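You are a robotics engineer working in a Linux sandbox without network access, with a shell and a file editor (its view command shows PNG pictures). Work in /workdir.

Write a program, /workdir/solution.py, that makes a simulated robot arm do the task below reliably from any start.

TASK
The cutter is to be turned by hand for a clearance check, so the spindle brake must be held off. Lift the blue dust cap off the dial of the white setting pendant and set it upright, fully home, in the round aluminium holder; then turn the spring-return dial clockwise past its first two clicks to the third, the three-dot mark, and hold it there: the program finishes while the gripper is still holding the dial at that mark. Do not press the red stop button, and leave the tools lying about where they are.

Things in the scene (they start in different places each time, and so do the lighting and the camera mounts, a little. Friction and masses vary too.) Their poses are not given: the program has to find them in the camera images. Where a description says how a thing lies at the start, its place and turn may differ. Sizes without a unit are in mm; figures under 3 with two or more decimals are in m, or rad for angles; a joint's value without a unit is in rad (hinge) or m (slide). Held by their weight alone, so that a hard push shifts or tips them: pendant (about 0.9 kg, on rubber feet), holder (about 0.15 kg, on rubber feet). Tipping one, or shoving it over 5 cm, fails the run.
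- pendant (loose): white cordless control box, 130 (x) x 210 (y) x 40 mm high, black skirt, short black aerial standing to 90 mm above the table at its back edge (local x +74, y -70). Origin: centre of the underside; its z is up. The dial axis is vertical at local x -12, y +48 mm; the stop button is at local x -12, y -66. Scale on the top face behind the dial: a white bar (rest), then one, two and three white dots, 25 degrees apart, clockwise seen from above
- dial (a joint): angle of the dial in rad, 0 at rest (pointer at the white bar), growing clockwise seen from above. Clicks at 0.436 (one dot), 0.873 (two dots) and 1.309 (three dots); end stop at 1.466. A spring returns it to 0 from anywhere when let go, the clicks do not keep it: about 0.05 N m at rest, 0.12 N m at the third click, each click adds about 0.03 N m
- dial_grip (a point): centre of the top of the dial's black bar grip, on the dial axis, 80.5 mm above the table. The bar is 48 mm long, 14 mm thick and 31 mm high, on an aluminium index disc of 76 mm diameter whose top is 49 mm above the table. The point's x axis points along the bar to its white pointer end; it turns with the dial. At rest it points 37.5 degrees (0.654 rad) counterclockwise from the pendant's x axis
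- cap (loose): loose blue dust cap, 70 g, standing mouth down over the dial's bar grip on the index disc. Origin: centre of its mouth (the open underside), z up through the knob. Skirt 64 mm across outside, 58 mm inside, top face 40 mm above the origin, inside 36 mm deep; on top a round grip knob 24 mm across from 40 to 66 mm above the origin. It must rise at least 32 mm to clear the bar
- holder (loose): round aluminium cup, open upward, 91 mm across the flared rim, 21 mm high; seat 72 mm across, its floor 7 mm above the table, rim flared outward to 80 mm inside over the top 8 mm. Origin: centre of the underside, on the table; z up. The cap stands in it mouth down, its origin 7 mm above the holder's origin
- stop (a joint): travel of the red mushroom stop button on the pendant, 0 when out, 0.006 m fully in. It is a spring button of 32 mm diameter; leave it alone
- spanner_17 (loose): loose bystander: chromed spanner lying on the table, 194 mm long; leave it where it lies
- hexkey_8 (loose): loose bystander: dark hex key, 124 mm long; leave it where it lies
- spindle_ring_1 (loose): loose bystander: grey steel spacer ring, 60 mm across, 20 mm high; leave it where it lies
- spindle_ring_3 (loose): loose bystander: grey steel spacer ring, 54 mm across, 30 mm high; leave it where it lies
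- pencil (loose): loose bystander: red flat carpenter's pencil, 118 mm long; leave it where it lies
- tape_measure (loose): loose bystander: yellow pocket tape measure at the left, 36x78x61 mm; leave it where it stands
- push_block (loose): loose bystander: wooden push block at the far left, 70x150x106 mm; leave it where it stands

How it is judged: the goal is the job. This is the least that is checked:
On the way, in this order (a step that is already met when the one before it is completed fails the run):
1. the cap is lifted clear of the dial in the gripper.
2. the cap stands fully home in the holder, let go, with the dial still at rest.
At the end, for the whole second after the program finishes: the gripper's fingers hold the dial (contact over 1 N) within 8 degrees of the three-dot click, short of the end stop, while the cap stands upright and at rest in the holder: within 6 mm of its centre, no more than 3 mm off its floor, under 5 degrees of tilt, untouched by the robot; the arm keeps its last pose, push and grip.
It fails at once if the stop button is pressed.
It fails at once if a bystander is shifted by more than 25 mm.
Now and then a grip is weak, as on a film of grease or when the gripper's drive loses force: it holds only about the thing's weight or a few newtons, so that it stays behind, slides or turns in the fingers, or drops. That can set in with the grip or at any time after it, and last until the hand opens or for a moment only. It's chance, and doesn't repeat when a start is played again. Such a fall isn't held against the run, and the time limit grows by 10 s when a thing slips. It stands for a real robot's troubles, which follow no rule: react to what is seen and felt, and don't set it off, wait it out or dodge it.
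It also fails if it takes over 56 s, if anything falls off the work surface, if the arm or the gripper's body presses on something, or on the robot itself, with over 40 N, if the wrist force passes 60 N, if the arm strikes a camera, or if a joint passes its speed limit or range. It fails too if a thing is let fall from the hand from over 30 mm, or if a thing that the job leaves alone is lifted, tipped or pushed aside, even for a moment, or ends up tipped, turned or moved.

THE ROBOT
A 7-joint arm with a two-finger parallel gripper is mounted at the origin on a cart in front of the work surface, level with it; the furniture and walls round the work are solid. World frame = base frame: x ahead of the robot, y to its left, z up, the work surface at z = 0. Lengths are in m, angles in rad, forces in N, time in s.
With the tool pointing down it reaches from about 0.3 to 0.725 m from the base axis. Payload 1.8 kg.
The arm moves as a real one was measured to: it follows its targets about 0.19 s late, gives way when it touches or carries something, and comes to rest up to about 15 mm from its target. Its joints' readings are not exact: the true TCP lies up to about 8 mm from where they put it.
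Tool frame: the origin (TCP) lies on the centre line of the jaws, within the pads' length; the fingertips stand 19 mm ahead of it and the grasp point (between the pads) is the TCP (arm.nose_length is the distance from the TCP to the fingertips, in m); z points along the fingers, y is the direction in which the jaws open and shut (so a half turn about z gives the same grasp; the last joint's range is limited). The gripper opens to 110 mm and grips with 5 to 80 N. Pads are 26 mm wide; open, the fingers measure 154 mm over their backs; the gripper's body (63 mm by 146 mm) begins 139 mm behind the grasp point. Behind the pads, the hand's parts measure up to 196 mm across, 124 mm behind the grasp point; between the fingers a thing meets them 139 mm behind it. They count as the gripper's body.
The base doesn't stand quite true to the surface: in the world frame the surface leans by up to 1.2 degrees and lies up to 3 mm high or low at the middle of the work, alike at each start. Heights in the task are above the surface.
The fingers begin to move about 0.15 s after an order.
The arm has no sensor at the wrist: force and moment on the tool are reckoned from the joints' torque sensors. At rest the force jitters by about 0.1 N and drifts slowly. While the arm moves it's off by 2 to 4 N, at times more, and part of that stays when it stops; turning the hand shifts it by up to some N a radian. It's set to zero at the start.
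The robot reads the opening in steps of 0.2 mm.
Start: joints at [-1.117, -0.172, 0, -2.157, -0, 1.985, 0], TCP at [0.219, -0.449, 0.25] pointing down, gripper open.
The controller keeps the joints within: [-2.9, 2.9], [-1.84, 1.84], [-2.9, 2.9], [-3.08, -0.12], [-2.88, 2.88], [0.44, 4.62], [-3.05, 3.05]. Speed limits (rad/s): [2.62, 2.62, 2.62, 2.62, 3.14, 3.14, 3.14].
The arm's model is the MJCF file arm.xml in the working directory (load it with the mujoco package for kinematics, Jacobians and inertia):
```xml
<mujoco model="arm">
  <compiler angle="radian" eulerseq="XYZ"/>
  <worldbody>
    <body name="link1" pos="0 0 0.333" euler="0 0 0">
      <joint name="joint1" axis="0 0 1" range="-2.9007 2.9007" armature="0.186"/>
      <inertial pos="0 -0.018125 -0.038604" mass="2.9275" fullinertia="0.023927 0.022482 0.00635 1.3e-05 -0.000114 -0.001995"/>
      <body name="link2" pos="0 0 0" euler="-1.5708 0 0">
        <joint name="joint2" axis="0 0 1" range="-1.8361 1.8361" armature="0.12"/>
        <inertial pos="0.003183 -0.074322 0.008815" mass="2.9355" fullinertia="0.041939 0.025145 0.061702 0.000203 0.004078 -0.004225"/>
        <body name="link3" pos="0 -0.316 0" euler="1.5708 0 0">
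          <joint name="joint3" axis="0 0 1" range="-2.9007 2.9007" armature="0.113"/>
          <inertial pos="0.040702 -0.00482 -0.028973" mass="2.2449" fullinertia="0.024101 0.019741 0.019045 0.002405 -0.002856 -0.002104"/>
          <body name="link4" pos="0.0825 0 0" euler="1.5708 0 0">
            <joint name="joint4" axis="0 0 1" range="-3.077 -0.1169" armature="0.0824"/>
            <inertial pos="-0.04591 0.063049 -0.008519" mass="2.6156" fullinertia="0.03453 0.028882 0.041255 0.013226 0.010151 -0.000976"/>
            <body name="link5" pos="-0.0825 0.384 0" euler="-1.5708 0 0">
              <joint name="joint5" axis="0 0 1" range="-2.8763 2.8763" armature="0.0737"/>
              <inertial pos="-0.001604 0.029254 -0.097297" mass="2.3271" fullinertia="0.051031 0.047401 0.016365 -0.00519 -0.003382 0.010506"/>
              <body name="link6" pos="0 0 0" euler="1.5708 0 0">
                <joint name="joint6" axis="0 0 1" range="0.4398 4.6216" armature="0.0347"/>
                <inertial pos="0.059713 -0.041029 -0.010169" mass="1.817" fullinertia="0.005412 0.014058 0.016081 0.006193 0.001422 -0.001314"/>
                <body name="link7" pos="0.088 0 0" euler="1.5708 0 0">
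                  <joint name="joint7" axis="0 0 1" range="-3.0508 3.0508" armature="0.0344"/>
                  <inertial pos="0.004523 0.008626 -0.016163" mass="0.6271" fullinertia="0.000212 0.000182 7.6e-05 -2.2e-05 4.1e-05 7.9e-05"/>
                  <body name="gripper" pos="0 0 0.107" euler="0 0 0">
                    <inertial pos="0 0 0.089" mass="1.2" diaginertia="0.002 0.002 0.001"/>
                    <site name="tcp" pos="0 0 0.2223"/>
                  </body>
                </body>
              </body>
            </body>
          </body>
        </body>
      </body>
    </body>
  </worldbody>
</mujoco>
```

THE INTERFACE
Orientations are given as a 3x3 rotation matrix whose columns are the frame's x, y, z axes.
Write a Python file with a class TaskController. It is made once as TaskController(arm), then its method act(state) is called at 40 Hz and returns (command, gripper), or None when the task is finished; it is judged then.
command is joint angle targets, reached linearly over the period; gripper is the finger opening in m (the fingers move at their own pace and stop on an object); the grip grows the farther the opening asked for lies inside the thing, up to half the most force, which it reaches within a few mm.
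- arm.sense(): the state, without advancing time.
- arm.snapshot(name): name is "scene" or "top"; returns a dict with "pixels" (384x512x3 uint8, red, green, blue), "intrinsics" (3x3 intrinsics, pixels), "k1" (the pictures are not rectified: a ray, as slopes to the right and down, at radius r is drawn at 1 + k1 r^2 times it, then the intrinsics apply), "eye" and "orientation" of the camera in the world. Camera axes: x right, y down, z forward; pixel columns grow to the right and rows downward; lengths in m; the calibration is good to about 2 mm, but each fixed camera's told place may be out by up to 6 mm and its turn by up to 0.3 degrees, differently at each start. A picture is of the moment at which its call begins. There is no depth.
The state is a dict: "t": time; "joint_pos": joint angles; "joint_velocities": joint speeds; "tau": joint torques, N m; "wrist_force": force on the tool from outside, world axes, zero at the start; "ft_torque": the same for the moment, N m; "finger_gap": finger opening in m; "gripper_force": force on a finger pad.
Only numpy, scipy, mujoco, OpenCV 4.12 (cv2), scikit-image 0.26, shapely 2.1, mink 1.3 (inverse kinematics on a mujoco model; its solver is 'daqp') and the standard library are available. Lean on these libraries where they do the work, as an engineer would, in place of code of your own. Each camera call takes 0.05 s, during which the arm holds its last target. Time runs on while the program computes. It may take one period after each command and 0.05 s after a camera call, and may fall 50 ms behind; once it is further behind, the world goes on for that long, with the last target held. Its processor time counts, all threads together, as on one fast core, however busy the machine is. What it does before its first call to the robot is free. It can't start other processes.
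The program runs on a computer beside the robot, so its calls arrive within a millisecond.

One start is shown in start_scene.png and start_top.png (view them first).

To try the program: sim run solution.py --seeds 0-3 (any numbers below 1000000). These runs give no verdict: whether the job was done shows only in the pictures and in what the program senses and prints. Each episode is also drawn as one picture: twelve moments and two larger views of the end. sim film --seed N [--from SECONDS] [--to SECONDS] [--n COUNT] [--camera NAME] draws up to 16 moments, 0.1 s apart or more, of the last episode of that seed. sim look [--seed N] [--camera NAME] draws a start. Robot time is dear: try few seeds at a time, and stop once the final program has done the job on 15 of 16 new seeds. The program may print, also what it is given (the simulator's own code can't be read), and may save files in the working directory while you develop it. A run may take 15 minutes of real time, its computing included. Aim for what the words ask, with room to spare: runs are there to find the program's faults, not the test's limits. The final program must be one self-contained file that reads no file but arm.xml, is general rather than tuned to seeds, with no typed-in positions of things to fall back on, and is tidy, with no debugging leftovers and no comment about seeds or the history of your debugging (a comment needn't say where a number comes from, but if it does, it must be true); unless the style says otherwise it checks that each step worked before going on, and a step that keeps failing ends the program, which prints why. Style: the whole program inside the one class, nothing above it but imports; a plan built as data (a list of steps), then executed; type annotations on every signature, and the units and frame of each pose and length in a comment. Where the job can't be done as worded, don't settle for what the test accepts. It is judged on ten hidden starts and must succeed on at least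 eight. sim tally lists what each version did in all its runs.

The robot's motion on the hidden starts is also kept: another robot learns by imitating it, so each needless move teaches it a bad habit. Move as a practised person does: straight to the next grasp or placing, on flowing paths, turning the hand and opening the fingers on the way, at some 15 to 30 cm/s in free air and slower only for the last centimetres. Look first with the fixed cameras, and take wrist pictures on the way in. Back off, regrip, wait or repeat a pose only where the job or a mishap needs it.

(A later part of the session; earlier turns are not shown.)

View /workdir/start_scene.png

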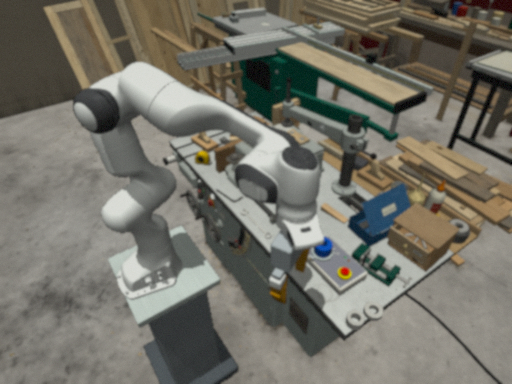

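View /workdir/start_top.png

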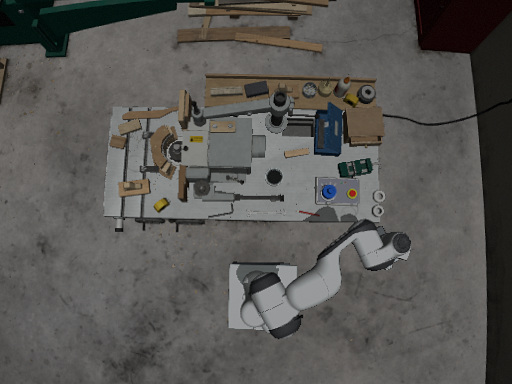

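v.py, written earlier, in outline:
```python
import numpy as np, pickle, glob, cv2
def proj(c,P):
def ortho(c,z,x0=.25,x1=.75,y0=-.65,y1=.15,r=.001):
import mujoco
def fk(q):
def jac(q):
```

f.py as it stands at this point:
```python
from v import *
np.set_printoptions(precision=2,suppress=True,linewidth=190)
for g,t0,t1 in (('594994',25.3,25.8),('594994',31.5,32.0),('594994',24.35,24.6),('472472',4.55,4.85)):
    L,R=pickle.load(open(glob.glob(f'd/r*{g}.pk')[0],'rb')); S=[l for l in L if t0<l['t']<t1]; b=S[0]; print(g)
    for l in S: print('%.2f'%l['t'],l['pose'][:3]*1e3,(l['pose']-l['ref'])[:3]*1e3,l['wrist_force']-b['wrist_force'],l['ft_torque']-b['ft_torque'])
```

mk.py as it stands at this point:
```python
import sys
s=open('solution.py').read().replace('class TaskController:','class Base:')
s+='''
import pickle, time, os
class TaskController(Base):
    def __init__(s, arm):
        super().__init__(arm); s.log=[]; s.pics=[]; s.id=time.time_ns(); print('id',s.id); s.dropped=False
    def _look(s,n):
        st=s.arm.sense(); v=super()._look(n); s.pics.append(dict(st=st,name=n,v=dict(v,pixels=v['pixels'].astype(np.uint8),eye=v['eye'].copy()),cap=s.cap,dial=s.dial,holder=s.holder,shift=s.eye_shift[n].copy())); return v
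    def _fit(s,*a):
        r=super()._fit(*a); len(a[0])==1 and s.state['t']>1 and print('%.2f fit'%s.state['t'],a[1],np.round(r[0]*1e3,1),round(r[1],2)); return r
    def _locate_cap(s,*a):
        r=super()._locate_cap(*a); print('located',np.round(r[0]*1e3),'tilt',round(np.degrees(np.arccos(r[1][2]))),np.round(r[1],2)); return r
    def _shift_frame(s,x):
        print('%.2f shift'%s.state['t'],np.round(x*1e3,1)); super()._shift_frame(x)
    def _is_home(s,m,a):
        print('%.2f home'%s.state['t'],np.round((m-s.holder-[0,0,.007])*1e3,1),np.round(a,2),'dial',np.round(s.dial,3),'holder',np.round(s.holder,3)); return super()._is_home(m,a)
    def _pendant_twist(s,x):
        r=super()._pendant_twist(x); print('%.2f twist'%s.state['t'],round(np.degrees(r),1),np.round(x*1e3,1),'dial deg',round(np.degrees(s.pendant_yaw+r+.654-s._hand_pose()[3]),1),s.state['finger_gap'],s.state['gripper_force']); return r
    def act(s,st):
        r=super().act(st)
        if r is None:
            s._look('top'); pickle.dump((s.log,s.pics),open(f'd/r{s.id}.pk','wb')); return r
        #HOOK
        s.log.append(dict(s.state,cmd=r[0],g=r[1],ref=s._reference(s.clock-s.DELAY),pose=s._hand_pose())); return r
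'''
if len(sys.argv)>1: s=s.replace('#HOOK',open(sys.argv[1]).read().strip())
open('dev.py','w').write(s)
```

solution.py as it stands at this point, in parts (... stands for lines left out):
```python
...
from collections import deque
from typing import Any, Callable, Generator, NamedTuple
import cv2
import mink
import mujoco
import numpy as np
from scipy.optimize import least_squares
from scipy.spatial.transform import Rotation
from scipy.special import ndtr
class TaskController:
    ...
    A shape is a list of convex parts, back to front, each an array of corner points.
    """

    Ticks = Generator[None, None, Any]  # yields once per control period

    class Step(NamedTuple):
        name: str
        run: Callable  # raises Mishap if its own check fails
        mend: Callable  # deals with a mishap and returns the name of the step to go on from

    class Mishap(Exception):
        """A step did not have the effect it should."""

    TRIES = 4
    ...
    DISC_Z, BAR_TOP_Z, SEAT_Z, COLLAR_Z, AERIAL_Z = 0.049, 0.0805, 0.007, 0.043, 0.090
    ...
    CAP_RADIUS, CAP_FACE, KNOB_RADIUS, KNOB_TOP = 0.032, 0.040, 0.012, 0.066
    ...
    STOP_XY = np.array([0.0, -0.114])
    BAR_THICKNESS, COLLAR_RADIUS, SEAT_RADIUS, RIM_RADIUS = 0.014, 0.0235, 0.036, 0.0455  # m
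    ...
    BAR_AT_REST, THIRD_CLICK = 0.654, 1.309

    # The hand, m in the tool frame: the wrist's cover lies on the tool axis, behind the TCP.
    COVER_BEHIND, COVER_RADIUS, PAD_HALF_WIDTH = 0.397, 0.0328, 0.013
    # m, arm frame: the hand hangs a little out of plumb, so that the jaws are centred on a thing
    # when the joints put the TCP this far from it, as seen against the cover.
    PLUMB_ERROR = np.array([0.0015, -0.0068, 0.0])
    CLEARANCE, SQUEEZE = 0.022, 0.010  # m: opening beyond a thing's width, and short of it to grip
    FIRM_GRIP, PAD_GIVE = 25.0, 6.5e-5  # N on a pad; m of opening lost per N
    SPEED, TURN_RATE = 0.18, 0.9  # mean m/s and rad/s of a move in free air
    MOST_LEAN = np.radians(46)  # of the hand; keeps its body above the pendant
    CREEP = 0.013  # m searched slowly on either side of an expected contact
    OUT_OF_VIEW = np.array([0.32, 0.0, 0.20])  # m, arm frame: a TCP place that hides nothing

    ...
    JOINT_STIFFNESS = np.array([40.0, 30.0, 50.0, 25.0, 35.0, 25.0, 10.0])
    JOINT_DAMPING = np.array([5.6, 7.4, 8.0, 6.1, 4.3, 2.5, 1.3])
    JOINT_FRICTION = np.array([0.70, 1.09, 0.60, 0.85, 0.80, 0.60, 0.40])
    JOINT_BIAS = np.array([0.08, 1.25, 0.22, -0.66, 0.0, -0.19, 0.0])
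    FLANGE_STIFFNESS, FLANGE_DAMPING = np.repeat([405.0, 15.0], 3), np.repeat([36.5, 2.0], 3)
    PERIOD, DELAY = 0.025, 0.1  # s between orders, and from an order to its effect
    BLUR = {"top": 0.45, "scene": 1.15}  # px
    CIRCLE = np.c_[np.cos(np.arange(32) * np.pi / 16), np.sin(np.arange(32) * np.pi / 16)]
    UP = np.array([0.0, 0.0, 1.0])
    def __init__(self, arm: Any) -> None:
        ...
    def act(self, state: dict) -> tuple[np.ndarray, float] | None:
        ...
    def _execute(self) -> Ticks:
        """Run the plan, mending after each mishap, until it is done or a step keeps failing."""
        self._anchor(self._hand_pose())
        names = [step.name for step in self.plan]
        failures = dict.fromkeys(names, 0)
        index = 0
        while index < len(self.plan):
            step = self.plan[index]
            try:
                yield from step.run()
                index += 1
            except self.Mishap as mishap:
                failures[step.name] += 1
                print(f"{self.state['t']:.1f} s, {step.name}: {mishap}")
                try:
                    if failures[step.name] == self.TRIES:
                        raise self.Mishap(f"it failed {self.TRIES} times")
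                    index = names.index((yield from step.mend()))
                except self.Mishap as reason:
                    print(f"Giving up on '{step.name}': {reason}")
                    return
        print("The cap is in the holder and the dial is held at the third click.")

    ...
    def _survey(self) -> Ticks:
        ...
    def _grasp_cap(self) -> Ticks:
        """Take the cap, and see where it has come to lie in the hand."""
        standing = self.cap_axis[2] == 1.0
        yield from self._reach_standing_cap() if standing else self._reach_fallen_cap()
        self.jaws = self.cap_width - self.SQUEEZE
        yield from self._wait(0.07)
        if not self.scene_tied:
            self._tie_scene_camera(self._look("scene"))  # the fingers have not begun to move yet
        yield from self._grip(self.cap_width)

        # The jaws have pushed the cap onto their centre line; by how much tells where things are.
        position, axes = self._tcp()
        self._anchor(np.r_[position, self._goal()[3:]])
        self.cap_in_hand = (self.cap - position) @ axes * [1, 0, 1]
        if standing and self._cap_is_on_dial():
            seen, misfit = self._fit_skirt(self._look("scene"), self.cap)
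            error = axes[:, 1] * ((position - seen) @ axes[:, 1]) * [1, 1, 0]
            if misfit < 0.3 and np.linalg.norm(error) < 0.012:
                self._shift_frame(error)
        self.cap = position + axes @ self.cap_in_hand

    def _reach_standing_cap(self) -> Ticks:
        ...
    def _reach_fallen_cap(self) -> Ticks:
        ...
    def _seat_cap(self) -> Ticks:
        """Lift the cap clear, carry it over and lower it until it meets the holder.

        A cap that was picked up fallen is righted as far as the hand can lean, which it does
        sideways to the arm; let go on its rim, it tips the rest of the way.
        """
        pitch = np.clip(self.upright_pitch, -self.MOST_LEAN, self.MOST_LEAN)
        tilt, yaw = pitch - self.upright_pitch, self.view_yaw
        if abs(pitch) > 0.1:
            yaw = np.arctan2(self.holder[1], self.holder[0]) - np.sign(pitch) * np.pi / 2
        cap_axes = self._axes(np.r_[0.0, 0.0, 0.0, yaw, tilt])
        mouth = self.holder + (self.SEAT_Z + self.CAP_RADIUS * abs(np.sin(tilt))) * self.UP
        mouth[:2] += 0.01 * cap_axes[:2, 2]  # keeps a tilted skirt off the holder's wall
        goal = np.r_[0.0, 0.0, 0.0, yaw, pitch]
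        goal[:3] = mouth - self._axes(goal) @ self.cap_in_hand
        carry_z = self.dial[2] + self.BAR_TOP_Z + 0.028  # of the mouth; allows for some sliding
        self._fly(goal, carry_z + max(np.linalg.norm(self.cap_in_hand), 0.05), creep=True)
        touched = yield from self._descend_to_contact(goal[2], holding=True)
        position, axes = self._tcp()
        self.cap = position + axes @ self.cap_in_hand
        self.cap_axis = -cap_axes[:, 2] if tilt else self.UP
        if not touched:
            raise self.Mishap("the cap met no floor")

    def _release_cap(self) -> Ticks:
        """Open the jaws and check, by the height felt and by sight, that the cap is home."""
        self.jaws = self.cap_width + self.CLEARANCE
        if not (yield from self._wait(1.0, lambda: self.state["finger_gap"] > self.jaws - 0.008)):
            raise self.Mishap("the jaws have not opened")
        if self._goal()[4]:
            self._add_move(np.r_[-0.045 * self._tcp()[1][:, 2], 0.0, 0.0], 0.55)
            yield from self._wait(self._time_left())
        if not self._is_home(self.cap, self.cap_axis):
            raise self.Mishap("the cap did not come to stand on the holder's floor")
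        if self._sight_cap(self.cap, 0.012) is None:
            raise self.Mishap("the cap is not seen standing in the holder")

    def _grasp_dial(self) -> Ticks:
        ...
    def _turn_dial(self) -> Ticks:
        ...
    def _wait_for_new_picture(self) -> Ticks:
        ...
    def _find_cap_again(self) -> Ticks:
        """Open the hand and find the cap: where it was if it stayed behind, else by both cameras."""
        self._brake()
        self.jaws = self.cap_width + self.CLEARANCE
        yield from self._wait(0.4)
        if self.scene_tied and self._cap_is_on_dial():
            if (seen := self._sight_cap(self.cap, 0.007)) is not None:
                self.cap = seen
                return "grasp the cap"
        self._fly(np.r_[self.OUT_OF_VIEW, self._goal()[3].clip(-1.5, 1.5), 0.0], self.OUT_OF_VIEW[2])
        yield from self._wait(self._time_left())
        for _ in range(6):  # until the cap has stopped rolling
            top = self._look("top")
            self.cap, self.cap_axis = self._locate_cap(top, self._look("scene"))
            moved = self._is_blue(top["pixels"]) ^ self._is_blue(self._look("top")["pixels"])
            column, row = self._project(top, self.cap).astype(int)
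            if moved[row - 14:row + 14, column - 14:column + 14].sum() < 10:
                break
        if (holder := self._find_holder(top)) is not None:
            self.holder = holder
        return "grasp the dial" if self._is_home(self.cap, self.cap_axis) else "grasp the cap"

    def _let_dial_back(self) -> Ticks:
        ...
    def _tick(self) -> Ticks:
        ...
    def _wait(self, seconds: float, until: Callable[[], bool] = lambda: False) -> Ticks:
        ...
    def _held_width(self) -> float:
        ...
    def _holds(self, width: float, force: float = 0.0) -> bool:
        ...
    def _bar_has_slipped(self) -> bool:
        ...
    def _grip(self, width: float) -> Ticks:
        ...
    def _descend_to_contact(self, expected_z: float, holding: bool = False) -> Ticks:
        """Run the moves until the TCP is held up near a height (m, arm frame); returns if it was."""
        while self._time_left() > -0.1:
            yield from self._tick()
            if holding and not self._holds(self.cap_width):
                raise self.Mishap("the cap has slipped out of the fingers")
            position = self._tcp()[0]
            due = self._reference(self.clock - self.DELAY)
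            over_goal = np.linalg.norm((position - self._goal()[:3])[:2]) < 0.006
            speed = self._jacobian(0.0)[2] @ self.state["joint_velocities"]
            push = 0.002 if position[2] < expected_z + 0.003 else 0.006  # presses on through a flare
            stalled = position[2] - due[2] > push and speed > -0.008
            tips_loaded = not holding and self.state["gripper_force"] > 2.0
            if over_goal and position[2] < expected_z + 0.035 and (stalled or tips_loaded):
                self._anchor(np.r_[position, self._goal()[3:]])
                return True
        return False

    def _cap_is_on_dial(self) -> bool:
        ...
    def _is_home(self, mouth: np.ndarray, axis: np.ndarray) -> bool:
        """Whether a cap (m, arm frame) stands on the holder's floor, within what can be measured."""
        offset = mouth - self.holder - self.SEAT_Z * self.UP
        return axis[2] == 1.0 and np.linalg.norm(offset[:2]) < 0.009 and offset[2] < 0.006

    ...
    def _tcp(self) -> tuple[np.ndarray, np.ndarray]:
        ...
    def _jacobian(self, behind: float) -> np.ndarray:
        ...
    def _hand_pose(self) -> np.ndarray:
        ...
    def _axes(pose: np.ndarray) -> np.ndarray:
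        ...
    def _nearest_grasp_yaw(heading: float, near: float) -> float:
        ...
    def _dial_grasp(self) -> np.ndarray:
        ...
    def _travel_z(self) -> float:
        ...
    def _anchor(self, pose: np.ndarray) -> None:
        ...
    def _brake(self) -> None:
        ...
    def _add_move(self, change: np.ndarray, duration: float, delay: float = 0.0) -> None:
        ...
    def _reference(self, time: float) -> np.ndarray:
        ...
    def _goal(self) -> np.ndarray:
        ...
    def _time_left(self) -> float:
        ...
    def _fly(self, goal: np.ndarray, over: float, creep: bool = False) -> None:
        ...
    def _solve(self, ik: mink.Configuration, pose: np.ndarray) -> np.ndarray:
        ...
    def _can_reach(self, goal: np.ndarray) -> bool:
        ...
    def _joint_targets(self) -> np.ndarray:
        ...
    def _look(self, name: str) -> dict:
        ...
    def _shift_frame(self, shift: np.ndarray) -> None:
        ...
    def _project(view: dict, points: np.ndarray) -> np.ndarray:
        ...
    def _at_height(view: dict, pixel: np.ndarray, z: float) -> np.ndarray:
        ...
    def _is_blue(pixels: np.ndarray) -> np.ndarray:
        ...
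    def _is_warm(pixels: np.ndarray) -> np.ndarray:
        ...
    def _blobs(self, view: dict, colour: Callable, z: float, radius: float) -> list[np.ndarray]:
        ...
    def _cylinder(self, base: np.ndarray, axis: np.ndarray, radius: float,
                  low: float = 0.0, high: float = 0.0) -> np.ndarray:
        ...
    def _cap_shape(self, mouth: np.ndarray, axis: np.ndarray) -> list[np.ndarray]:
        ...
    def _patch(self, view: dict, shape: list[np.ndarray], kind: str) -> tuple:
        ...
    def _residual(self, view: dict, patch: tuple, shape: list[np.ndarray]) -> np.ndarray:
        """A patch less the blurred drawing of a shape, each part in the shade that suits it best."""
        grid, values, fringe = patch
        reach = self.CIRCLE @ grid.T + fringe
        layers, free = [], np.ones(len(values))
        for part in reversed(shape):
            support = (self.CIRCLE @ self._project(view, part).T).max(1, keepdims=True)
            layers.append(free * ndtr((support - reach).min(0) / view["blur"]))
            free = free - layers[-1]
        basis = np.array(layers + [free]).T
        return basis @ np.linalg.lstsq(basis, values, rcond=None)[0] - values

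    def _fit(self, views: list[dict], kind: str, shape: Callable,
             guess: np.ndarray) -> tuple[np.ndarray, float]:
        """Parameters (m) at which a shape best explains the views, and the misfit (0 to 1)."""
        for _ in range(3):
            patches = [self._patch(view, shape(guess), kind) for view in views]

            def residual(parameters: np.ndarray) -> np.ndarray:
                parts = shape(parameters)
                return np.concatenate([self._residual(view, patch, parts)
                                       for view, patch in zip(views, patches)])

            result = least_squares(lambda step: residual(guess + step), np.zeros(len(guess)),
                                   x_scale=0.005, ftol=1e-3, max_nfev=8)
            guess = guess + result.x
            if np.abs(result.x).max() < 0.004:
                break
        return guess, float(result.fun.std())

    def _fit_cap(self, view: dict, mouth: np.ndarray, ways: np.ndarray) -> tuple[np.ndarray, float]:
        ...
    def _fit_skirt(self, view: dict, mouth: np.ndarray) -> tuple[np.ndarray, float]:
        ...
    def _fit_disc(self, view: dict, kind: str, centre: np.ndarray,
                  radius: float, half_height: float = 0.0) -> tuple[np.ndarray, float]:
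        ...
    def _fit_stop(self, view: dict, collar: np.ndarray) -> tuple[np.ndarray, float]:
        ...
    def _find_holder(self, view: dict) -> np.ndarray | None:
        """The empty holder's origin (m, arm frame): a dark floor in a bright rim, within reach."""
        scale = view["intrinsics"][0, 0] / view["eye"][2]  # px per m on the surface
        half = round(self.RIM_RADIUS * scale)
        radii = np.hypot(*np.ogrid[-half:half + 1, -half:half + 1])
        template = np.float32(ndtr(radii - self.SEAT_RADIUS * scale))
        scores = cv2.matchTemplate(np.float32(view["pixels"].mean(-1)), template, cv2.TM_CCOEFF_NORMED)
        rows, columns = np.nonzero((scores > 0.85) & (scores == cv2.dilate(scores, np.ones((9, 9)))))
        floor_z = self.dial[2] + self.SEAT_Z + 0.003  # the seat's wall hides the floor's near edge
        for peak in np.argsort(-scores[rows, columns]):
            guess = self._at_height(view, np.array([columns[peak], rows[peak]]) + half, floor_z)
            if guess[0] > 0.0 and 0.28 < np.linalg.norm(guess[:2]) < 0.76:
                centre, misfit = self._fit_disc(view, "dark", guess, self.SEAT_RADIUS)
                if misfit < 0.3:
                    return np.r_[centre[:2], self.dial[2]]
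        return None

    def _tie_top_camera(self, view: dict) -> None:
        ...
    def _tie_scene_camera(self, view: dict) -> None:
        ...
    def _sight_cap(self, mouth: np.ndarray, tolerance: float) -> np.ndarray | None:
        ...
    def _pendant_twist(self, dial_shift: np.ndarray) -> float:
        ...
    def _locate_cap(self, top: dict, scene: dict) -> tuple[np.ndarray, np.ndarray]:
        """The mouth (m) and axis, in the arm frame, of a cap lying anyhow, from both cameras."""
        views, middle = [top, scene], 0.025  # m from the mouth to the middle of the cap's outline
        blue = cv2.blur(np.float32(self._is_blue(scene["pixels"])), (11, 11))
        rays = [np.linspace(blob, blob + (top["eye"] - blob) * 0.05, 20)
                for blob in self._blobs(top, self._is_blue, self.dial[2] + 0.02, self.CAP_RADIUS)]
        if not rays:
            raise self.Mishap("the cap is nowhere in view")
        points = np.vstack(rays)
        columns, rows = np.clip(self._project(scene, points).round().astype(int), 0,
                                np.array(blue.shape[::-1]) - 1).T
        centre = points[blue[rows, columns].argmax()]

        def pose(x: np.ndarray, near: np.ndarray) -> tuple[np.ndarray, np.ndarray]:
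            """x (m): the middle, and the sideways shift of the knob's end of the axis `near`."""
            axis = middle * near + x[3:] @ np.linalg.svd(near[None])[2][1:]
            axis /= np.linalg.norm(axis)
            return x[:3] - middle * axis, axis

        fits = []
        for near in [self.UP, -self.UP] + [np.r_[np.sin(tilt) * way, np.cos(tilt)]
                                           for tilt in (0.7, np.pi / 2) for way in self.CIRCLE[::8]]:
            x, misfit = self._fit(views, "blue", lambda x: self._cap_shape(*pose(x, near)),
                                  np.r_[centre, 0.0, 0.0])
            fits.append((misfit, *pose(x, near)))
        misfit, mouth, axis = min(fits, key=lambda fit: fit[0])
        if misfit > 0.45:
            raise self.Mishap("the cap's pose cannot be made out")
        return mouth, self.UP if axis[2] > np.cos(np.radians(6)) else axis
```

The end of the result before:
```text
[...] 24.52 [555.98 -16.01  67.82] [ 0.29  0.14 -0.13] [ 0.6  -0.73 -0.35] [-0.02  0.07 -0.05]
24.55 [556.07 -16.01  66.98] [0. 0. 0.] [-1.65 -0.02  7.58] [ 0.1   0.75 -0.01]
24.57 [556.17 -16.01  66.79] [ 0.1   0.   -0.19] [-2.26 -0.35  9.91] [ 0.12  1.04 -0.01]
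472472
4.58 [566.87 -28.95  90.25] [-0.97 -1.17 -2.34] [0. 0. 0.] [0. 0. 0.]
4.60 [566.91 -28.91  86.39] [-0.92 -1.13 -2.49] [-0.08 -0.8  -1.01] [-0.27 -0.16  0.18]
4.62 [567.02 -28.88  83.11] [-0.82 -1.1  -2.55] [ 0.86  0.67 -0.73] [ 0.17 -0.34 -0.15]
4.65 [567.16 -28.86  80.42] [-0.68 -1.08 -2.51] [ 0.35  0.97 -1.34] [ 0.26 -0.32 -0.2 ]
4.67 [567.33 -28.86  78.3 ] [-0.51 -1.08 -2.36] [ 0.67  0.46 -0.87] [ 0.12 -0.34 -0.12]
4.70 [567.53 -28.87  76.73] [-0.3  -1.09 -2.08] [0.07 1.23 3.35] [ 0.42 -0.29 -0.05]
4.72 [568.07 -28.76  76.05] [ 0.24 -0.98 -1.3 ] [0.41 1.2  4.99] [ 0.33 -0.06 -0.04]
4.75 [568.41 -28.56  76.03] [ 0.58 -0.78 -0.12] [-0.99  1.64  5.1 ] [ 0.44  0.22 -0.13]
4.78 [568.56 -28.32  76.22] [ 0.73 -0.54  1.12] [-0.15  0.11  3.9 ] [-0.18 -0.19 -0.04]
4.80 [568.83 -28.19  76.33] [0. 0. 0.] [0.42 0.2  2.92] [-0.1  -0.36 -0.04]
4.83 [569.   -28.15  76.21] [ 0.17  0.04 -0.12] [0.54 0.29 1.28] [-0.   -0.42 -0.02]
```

```bash
cd /workdir; export OMP_NUM_THREADS=1; cat > f.py <<'E'
from v import *
from solution import TaskController as T
import sys
np.set_printoptions(precision=1,suppress=True,linewidth=190)
class Arm: nose_length=.019
c=T(Arm())
class G(T):
    def _patch(s,v,sh,k):
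        g,_,_=super()._patch(v,sh,'dark'); p=v['pixels'][g[:,1],g[:,0]].mean(1); return g,p/p.std(),0
g_=G(Arm()); ims=[]
for g in sorted(glob.glob('d/r*.pk'))[2:]:
    L,R=pickle.load(open(g,'rb')); e=R[-1]
    if len(R)!=6: continue
    z=np.array([l['pose'][2] for l in L]); F=np.array([l['wrist_force'][2] for l in L]); j=np.array([l['g'] for l in L])
    i=np.where((j[1:]>.04)&(j[:-1]<.02))[0][0]; k=np.arange(i-20,i); zz=(z[k]-z[i])*1e3
    mk=lambda r:dict(r['v'],pixels=r['v']['pixels'].astype(float),eye=r['v']['eye']-r['shift']+e['shift'])
    a,b=mk(R[0]),mk(e); h=e['holder']; U=c.UP
    H=[c._cylinder(h,U,.0455,.019,.021),c._cylinder(h,U,.04,.021,.021),c._cylinder(h,U,.036,.013,.013)]
    x,f=g_._fit([a],'',lambda x:[H[0]+np.r_[x[:2],0],H[1]+np.r_[x[:2],0],H[2]+np.r_[x[:2],0]],np.zeros(2))
    m,_=c._fit_cap(b,h+[0,0,.007],np.eye(3)[:2]); C=c._cap_shape(m,U)
    y,f2=g_._fit([b],'',lambda x:[p+np.r_[x,0] for p in H]+C,np.zeros(2))
    print(g[-9:-3],h[:2]*1e3,'graze',round((F[k][(zz>2.5)&(zz<12)]).max(initial=-9)-np.median(F[k][zz>12]),1),'layered',x*1e3,round(f,2),'after',y*1e3,round(f2,2),'cap',(m-h)[:2]*1e3)
E
python f.py
```

```text
051931 [ 435.  -424.8] graze 1.0 layered [-0.2  0.9] 0.25 after [0.8 0.1] 0.32 cap [-1.8  0.7]
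565480 [611.4 -19.7] graze 1.3 layered [-0.5 -0. ] 0.34 after [-0.   0.4] 0.52 cap [ 0.1 -2.3]
472472 [567.7 -27.9] graze -1.6 layered [-0.7  0.1] 0.24 after [-0.1  0.5] 0.74 cap [-0.6 -1.8]
015871 [ 566.4 -158.6] graze 1.0 layered [-0.5  0.3] 0.24 after [0.4 0.7] 0.73 cap [ 0.2 -1.2]
668710 [ 479.  -437.2] graze 5.3 layered [-0.6  1.3] 0.26 after [ 0.8 -0.6] 0.38 cap [-2.1  2. ]
949880 [ 429.1 -438.1] graze 1.5 layered [-0.5  1.5] 0.34 after [-0.3  0.6] 0.53 cap [-2.4  0.2]
815392 [ 499.9 -399.3] graze 0.7 layered [-0.6  0.5] 0.29 after [ 0.5 -0.1] 0.41 cap [-2.5  0.3]
468610 [ 438.6 -392.5] graze 0.4 layered [-0.5  0.6] 0.27 after [ 1.3 -0.1] 0.42 cap [-1.9  0.7]
547945 [564.7 -30.5] graze 0.6 layered [-0.7  0.1] 0.24 after [0.1 0.4] 0.73 cap [ 0.2 -1.9]
634946 [ 463.6 -407. ] graze 1.2 layered [-0.6  0.8] 0.25 after [-0.1  0.4] 0.36 cap [2.3 0.7]
```

```bash
cd /workdir; export OMP_NUM_THREADS=1; python - <<'E'
s=open('solution.py').read()
def rep(a,b):
    global s
    assert s.count(a)==1,a
    s=s.replace(a,b)
def cut(a,b,new):
    global s
    i=s.index(a); j=s.index(b,i); s=s[:i]+new+s[j:]
rep("scores > 0.85","scores > 0.75")
rep("""                if misfit < 0.3:
                    return np.r_""","""                if misfit < 0.55:
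                    return np.r_""")
rep("run: Callable  # raises Mishap if its own check fails","run: Callable  # raises Mishap if its own check fails; may return a step's name to skip to")
rep("""                yield from step.run()
                index += 1
""","""                skip_to = yield from step.run()
                index = names.index(skip_to) if skip_to else index + 1
""")
rep("""else self._reach_fallen_cap()
""","""else self._reach_fallen_cap()
        if self._is_home(self.cap, self.cap_axis):  # it has fallen into place
            return "grasp the dial"
""")
rep('''        return "grasp the dial" if self._is_home(self.cap, self.cap_axis) else "grasp the cap"''','''        return "grasp the cap"''')
rep("offset[2] < 0.006","offset[2] < 0.004")
rep("np.linalg.norm(offset[:2]) < 0.009","np.linalg.norm(offset[:2]) < 0.012")
rep("""        goal = np.r_[0.0, 0.0, 0.0, yaw, pitch]
""","""        mouth[:2] -= self.CARRY_ERROR @ [1.0, (self.holder - self.cap)[1]]
        goal = np.r_[0.0, 0.0, 0.0, yaw, pitch]
""")
rep("    CLEARANCE, SQUEEZE","""    # Measured x and y (arm frame) by which a carried cap misses its aim: m, and m per m along y.
    CARRY_ERROR = np.array([[-0.0008, 0.0046], [-0.0008, -0.0056]])
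    CLEARANCE, SQUEEZE""")
rep("""        touched = yield from self._descend_to_contact(goal[2], holding=True)
""","""        touched = yield from self._descend_to_contact(goal[2], holding=True)
        if touched and not tilt and self._tcp()[0][2] > goal[2] + 0.0035:
            touched = yield from self._work_cap_in(goal[2])
""")
rep('''    def _release_cap(''','''    def _work_cap_in(self, home_z: float) -> Ticks:
        """Circle a cap that has caught on the holder's flare, pressing lightly, until it drops in.

        home_z is the TCP's height (m, arm frame) with the cap home. Returns whether it is resting.
        """
        caught_z = self._tcp()[0][2]
        self._add_move(np.r_[-0.003 * self.UP, 0.0, 0.0], 0.2)
        corners = np.vstack([[0.0, 0.0], 0.005 * self.CIRCLE[::8], [0.0, 0.0]])
        for index, side in enumerate(np.diff(corners, axis=0)):
            self._add_move(np.r_[side, 0.0, 0.0, 0.0], 0.45, 0.3 * index)
        yield from self._wait(self._time_left(), lambda: self._tcp()[0][2] < caught_z - 0.002)
        position = self._tcp()[0]
        self._anchor(np.r_[position, self._goal()[3:]])
        self._add_move(np.r_[(home_z - self.CREEP - position[2]) * self.UP, 0.0, 0.0], 0.9)
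        return (yield from self._descend_to_contact(home_z, holding=True))

    def _release_cap(''')
rep("push = 0.002 if position[2] < expected_z + 0.003 else 0.006  # presses on through a flare","push = 0.002 if position[2] < expected_z + 0.0035 else 0.004  # presses on past a graze")
rep('''        basis = np.array(layers + [free]).T
''','''        alike = np.diff(np.eye(len(shape), len(shape) + 1), axis=0) * 3.0  # keeps the shades close
        basis = np.vstack([np.array(layers + [free]).T, alike])
        values = np.r_[values, np.zeros(len(alike))]
''')
cut("        fits = []\n","XXXX" if 0 else "        return mouth, self.UP if axis[2]",'''        surroundings = [self._cylinder(centre, self.UP, 0.045, -0.045, 0.045)]
        patches = [self._patch(view, surroundings, "blue") for view in views]

        def misfit(mouth: np.ndarray, axis: np.ndarray) -> float:
            shape = self._cap_shape(mouth, axis)
            return sum(self._residual(*pair, shape).std() for pair in zip(views, patches)) / 2

        guesses = [self.UP] + [np.r_[np.sin(tilt) * way, np.cos(tilt)]
                               for tilt in (0.6, 1.57, 2.25) for way in self.CIRCLE[::4]]
        fits = []
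        for near in guesses:
            x, _ = self._fit(views, "blue", lambda x: self._cap_shape(*pose(x, near)),
                             np.r_[centre, 0.0, 0.0], rounds=2)
            fits.append(pose(x, near))
        mouth, axis = min(fits, key=lambda fit: misfit(*fit))
        if misfit(mouth, axis) > 0.5 or mouth[2] < self.dial[2] - 0.015:
            raise self.Mishap("the cap is not to be made out on the work surface")
''')
rep('''             guess: np.ndarray) -> tuple[np.ndarray, float]:''','''             guess: np.ndarray, rounds: int = 3) -> tuple[np.ndarray, float]:''')
rep("        for _ in range(3):\n            patches","        for _ in range(rounds):\n            patches")
open('solution.py','w').write(s)
s=open('mk.py').read().replace("def _fit(s,*a):","def _fit(s,*a,**k):").replace("_fit(*a)","_fit(*a,**k)"); open('mk.py','w').write(s)
E
cat > loc.py <<'E'
from v import *
from solution import TaskController as T
import time
np.set_printoptions(precision=2,suppress=True,linewidth=190)
class Arm: nose_length=.019
c=T(Arm()); ims=[]
for g in sorted(glob.glob('d/r*.pk')):
    L,R=pickle.load(open(g,'rb')); mk=lambda r:dict(r['v'],pixels=r['v']['pixels'].astype(float))
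    v=mk(R[0]); scale=v['intrinsics'][0,0]/v['eye'][2]; c.dial=np.zeros(3); F=[]
    o=c._fit_disc; c._fit_disc=lambda *a:(F.append(o(*a)),F[-1])[1]; h=c._find_holder(v); del c._fit_disc; print(g[-9:-3],h,[round(f[1],2) for f in F])
    if g<'d/r17992219': continue
    for i in range(2,len(R)-1):
        if R[i]['name']=='top' and R[i+1]['name']=='scene' and R[i]['st']['t']<R[-1]['st']['t']-.2 and R[i+1]['st']['t']-R[i]['st']['t']<.2:
            c.dial=R[i]['dial']; t=time.process_time()
            try: m,ax=c._locate_cap(mk(R[i]),mk(R[i+1]))
            except T.Mishap as e: print('   ',e); continue
            print('    ',m*1e3,ax,round(np.degrees(np.arccos(ax[2]))),round(time.process_time()-t,2))
            for r in R[i:i+2]:
                u=c._project(r['v'],m+.025*ax).astype(int)-18; q=cv2.resize(r['v']['pixels'][u[1]:u[1]+36,u[0]:u[0]+36],None,fx=8,fy=8,interpolation=cv2.INTER_CUBIC)
                for w in (c._project(r['v'],np.vstack(c._cap_shape(m,ax)))-u+.5)*8: cv2.circle(q,tuple(w.astype(int)),1,(255,255,0),-1)
                ims.append(q)
ims+=[ims[0]*0]*(-len(ims)%6); cv2.imwrite('c.png',np.vstack([np.hstack(ims[i:i+6]) for i in range(0,len(ims),6)])[...,::-1])
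E
python loc.py
```

View /workdir/c.png

```text
710565 [ 0.43 -0.42  0.  ] [0.22]
332521 [ 0.6  -0.01  0.  ] [0.26]
051931 [ 0.43 -0.42  0.  ] [0.22]
565480 [ 0.6  -0.01  0.  ] [0.26]
472472 [ 0.56 -0.02  0.  ] [0.21]
015871 [ 0.55 -0.15  0.  ] [0.2]
668710 [ 0.47 -0.44  0.  ] [0.25]
949880 [ 0.43 -0.43  0.  ] [0.2]
815392 [ 0.5  -0.39  0.  ] [0.25]
468610 [ 0.44 -0.39  0.  ] [0.24]
547945 [ 0.56 -0.02  0.  ] [0.21]
634946 [ 0.46 -0.4   0.  ] [0.22]
076378 [ 0.55 -0.01  0.  ] [0.23]
     [534.55 -73.12  54.82] [-0.38 -0.72 -0.58] 126 1.22
380246 [ 0.58 -0.14  0.  ] [0.29]
284006 [ 0.47 -0.42  0.  ] [0.23]
     [ 532.03 -144.79   49.57] [0.24 0.25 0.94] 20 1.27
982865 [ 0.46 -0.32  0.  ] [0.24]
     [ 580.49 -315.59   46.91] [-0.16  0.84 -0.52] 121 1.34
     [ 580.71 -315.54   46.53] [-0.17  0.84 -0.52] 121 1.33
     [ 577.38 -322.79   44.7 ] [ 0.6   0.56 -0.57] 125 1.2
     [ 457.01 -347.98   37.01] [ 0.31  0.95 -0.  ] 90 1.41
     [ 462.24 -330.05    5.15] [-0.11 -0.03  0.99] 7 1.32
594994 [ 0.55 -0.01  0.  ] [0.23]
     [548.31 -91.81  53.91] [ 0.02 -0.75 -0.66] 131 1.04
     [556.3  -15.97  12.68] [0. 0. 1.] 0 1.22
     [556.82 -13.3   12.25] [0. 0. 1.] 0 1.2
767943 [ 0.59 -0.11  0.  ] [0.34]
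198140 [ 0.44 -0.43  0.  ] [0.23]
    the cap is not to be made out on the work surface
    the cap is not to be made out on the work surface
    the cap is not to be made out on the work surface
    the cap is not to be made out on the work surface
```

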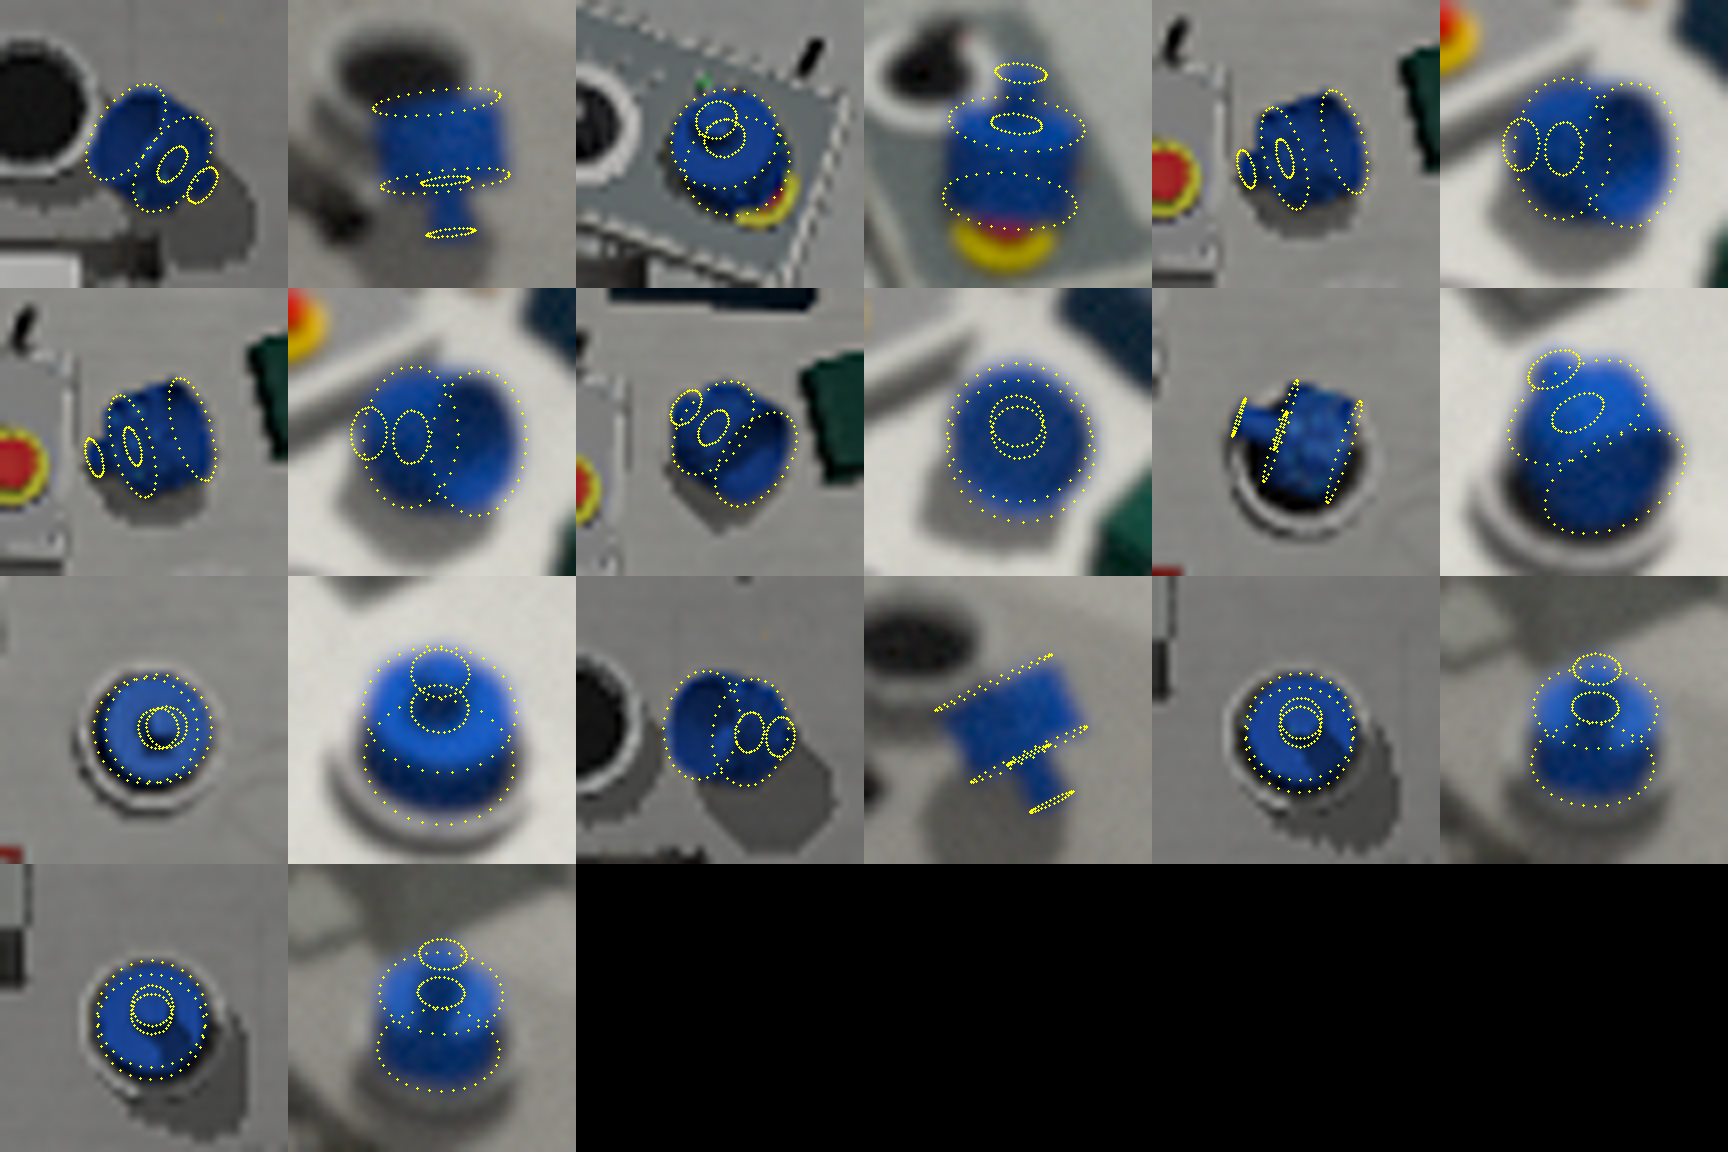

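```bash
cd /workdir; export OMP_NUM_THREADS=1; sed -i 's/np.cos(np.radians(6))/np.cos(np.radians(10))/' solution.py; rm -f d/k*; cat > hook.txt <<'E'
if not hasattr(s,'k'):
            s.k=0
            while True:
                try: os.close(os.open(f'd/k{s.k}',os.O_CREAT|os.O_EXCL)); break
                except FileExistsError: s.k+=1
            print('CASE',s.k); s.holder=s.holder+[[.006,0,0],[-.004,.004,0],[0,0,0],[0,0,0]][s.k%4]; s.n=0
        if s.k%4>1:
            if not hasattr(s,'t0') and st['gripper_force']>30: s.t0=s.clock
            if hasattr(s,'t0'):
                td=[.55,.8,1.1,.4][(s.k%2+s.k//4*2)%4]
                if td<s.clock-s.t0<td+.25: r=(r[0],.026)
        elif s.yielding and s.n<99:
            s.n+=1
            if s.jaws>.02: s.n=99
            elif s.n>[25,58][s.k%2]: r=(r[0],.019)
E
python mk.py hook.txt; sim run dev.py --seeds 13,15,16,17 | grep -v "dark\|fit warm"
```

```text
seed 13: ran (13.4 s)
  peaks (forces smoothed over 0.04 s; joint_speed as a share of its limit): {'wrist_N': 11.04, 'joint_speed': 0.58}
  printed:
    id 1799222373077562734
    CASE 0
    2.55 shift [-0.  -0.  -1.3]
    2.55 home [-103.8 -123.2   42. ] [0. 0. 1.] dial [ 0.492 -0.244 -0.001] holder [ 0.596 -0.12  -0.001]
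    2.67 fit blue [7.8 2.2] 0.16
    2.88 fit blue [-4.1 -0.4] 0.16
    2.88 shift [-2.9  2.8 -0. ]
    6.25 home [-3.6  1.4  0.3] [0. 0. 1.] dial [ 0.489 -0.241 -0.001] holder [ 0.593 -0.118 -0.001]
    6.30 fit blue [1.2 0.8] 0.17
    8.7 s, turn and hold the dial: the bar has turned in the fingers
    12.03 twist -0.2 [-0.8 -1.4 -0.1] dial deg 74.8 0.011988 39.98103989240763
    The cap is in the holder and the dial is held at the third click.
seed 15: ran (2.18 s)
  peaks (forces smoothed over 0.04 s; joint_speed as a share of its limit): {'wrist_N': 0.08, 'joint_speed': 0.0}
  printed:
    id 1799222373485939999
    0.1 s, survey: the capped pendant and the holder are not both in view
    CASE 1
    0.3 s, survey: the capped pendant and the holder are not both in view
    0.6 s, survey: the capped pendant and the holder are not both in view
    0.8 s, survey: the capped pendant and the holder are not both in view
    Giving up on 'survey': it failed 4 times
seed 16: stopped at 56.00 s: out of time (56.0 s, 5.05 s of it while the program computed)
  peaks (forces smoothed over 0.04 s; joint_speed as a share of its limit): {'wrist_N': 8.76, 'joint_speed': 0.53}
  printed:
    id 1799222373267132072
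    CASE 3
    2.58 shift [-0.  -0.  -1.5]
    2.58 home [-122.5 -161.4   42. ] [0. 0. 1.] dial [ 0.472 -0.258 -0.002] holder [ 0.595 -0.097 -0.002]
    2.70 fit blue [6.2 6.5] 0.1
    2.90 fit blue [-2.1  0.1] 0.09
    2.90 shift [-1.4  1.3 -0. ]
    4.2 s, seat the cap: the cap has slipped out of the fingers
    4.62 fit blue [ 5.7 11.5] 0.91
    located [ 510. -157.   17.] tilt 33 [ 0.02 -0.55  0.84]
    12.37 home [-83.3 -61.9  11.2] [ 0.02 -0.55  0.84] dial [ 0.471 -0.257 -0.002] holder [ 0.593 -0.095 -0.002]
    13.0 s, grasp the cap: no firm grip: 6 N at 14 mm
    located [ 521. -144.   53.] tilt 133 [ 0.02 -0.74 -0.68]
    21.13 home [-71.9 -48.6  47.6] [ 0.02 -0.74 -0.68] dial [ 0.471 -0.257 -0.002] holder [ 0.593 -0.095 -0.002]
    28.58 home [ 0.9 -6.3 19.9] [0.1  0.64 0.76] dial [ 0.471 -0.257 -0.002] holder [ 0.593 -0.095 -0.002]
    28.6 s, let go of the cap: the cap did not come to stand on the holder's floor
    located [596. -97.   7.] tilt 10 [-0.17 -0.06  0.98]
    35.91 home [ 2.6 -1.5  1.2] [-0.17 -0.06  0.98] dial [ 0.471 -0.257 -0.002] holder [ 0.593 -0.095 -0.002]
    40.23 home [ 4.2 -2.4  5. ] [0. 0. 1.] dial [ 0.471 -0.257 -0.002] holder [ 0.593 -0.095 -0.002]
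    40.2 s, let go of the cap: the cap did not come to stand on the holder's floor
    located [596. -97.   6.] tilt 10 [-0.17 -0.03  0.98]
    46.89 home [ 3.2 -1.6  0.9] [-0.17 -0.03  0.98] dial [ 0.471 -0.257 -0.002] holder [ 0.593 -0.095 -0.002]
    51.42 home [ 4.1 -2.7  4.4] [0. 0. 1.] dial [ 0.471 -0.257 -0.002] holder [ 0.593 -0.095 -0.002]
    51.4 s, let go of the cap: the cap did not come to stand on the holder's floor
    located [597. -98.   7.] tilt 0 [0. 0. 1.]
seed 17: ran (33.37 s, 2.47 s of it while the program computed)
  peaks (forces smoothed over 0.04 s; joint_speed as a share of its limit): {'wrist_N': 9.48, 'joint_speed': 0.63}
  printed:
    id 1799222373453904031
    CASE 2
    2.90 shift [-0.  -0.  -0.8]
    2.90 home [ 61.6 280.8  42. ] [0. 0. 1.] dial [ 0.556 -0.156 -0.001] holder [ 0.494 -0.437 -0.001]
    3.02 fit blue [8.3 5.7] 0.11
    3.23 fit blue [-0.5  0.4] 0.12
    3.23 shift [ 0.1 -0.1  0. ]
    4.2 s, seat the cap: the cap has slipped out of the fingers
    4.70 fit blue [ 4.1 14. ] 0.94
    located [ 406. -347.   48.] tilt 125 [ 0.7   0.41 -0.58]
    12.72 home [-16.   -6.9  42.3] [ 0.7   0.41 -0.58] dial [ 0.556 -0.157 -0.001] holder [ 0.422 -0.34  -0.001]
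    17.94 home [-2.7 -4.6  7.3] [0.35 0.43 0.83] dial [ 0.556 -0.157 -0.001] holder [ 0.422 -0.34  -0.001]
    17.9 s, let go of the cap: the cap did not come to stand on the holder's floor
    located [ 409. -371.   -2.] tilt 0 [0. 0. 1.]
    25.64 home [-85.   66.2  -8.3] [0. 0. 1.] dial [ 0.556 -0.157 -0.001] holder [ 0.494 -0.437 -0.001]
    27.97 home [ 1.3 -0.1 -2.7] [0. 0. 1.] dial [ 0.556 -0.157 -0.001] holder [ 0.494 -0.437 -0.001]
    28.02 fit blue [-1.1  2.5] 0.13
    31.99 twist -0.1 [ 0.1  0.5 -0. ] dial deg 74.7 0.011988 39.98364089528195
    The cap is in the holder and the dial is held at the third click.
seed 13 drawn, picture: /workdir/pics/film_34_13.png
seed 15 drawn, picture: /workdir/pics/film_34_15.png
seed 16 drawn, picture: /workdir/pics/film_34_16.png
seed 17 drawn, picture: /workdir/pics/film_34_17.png
4 run
```

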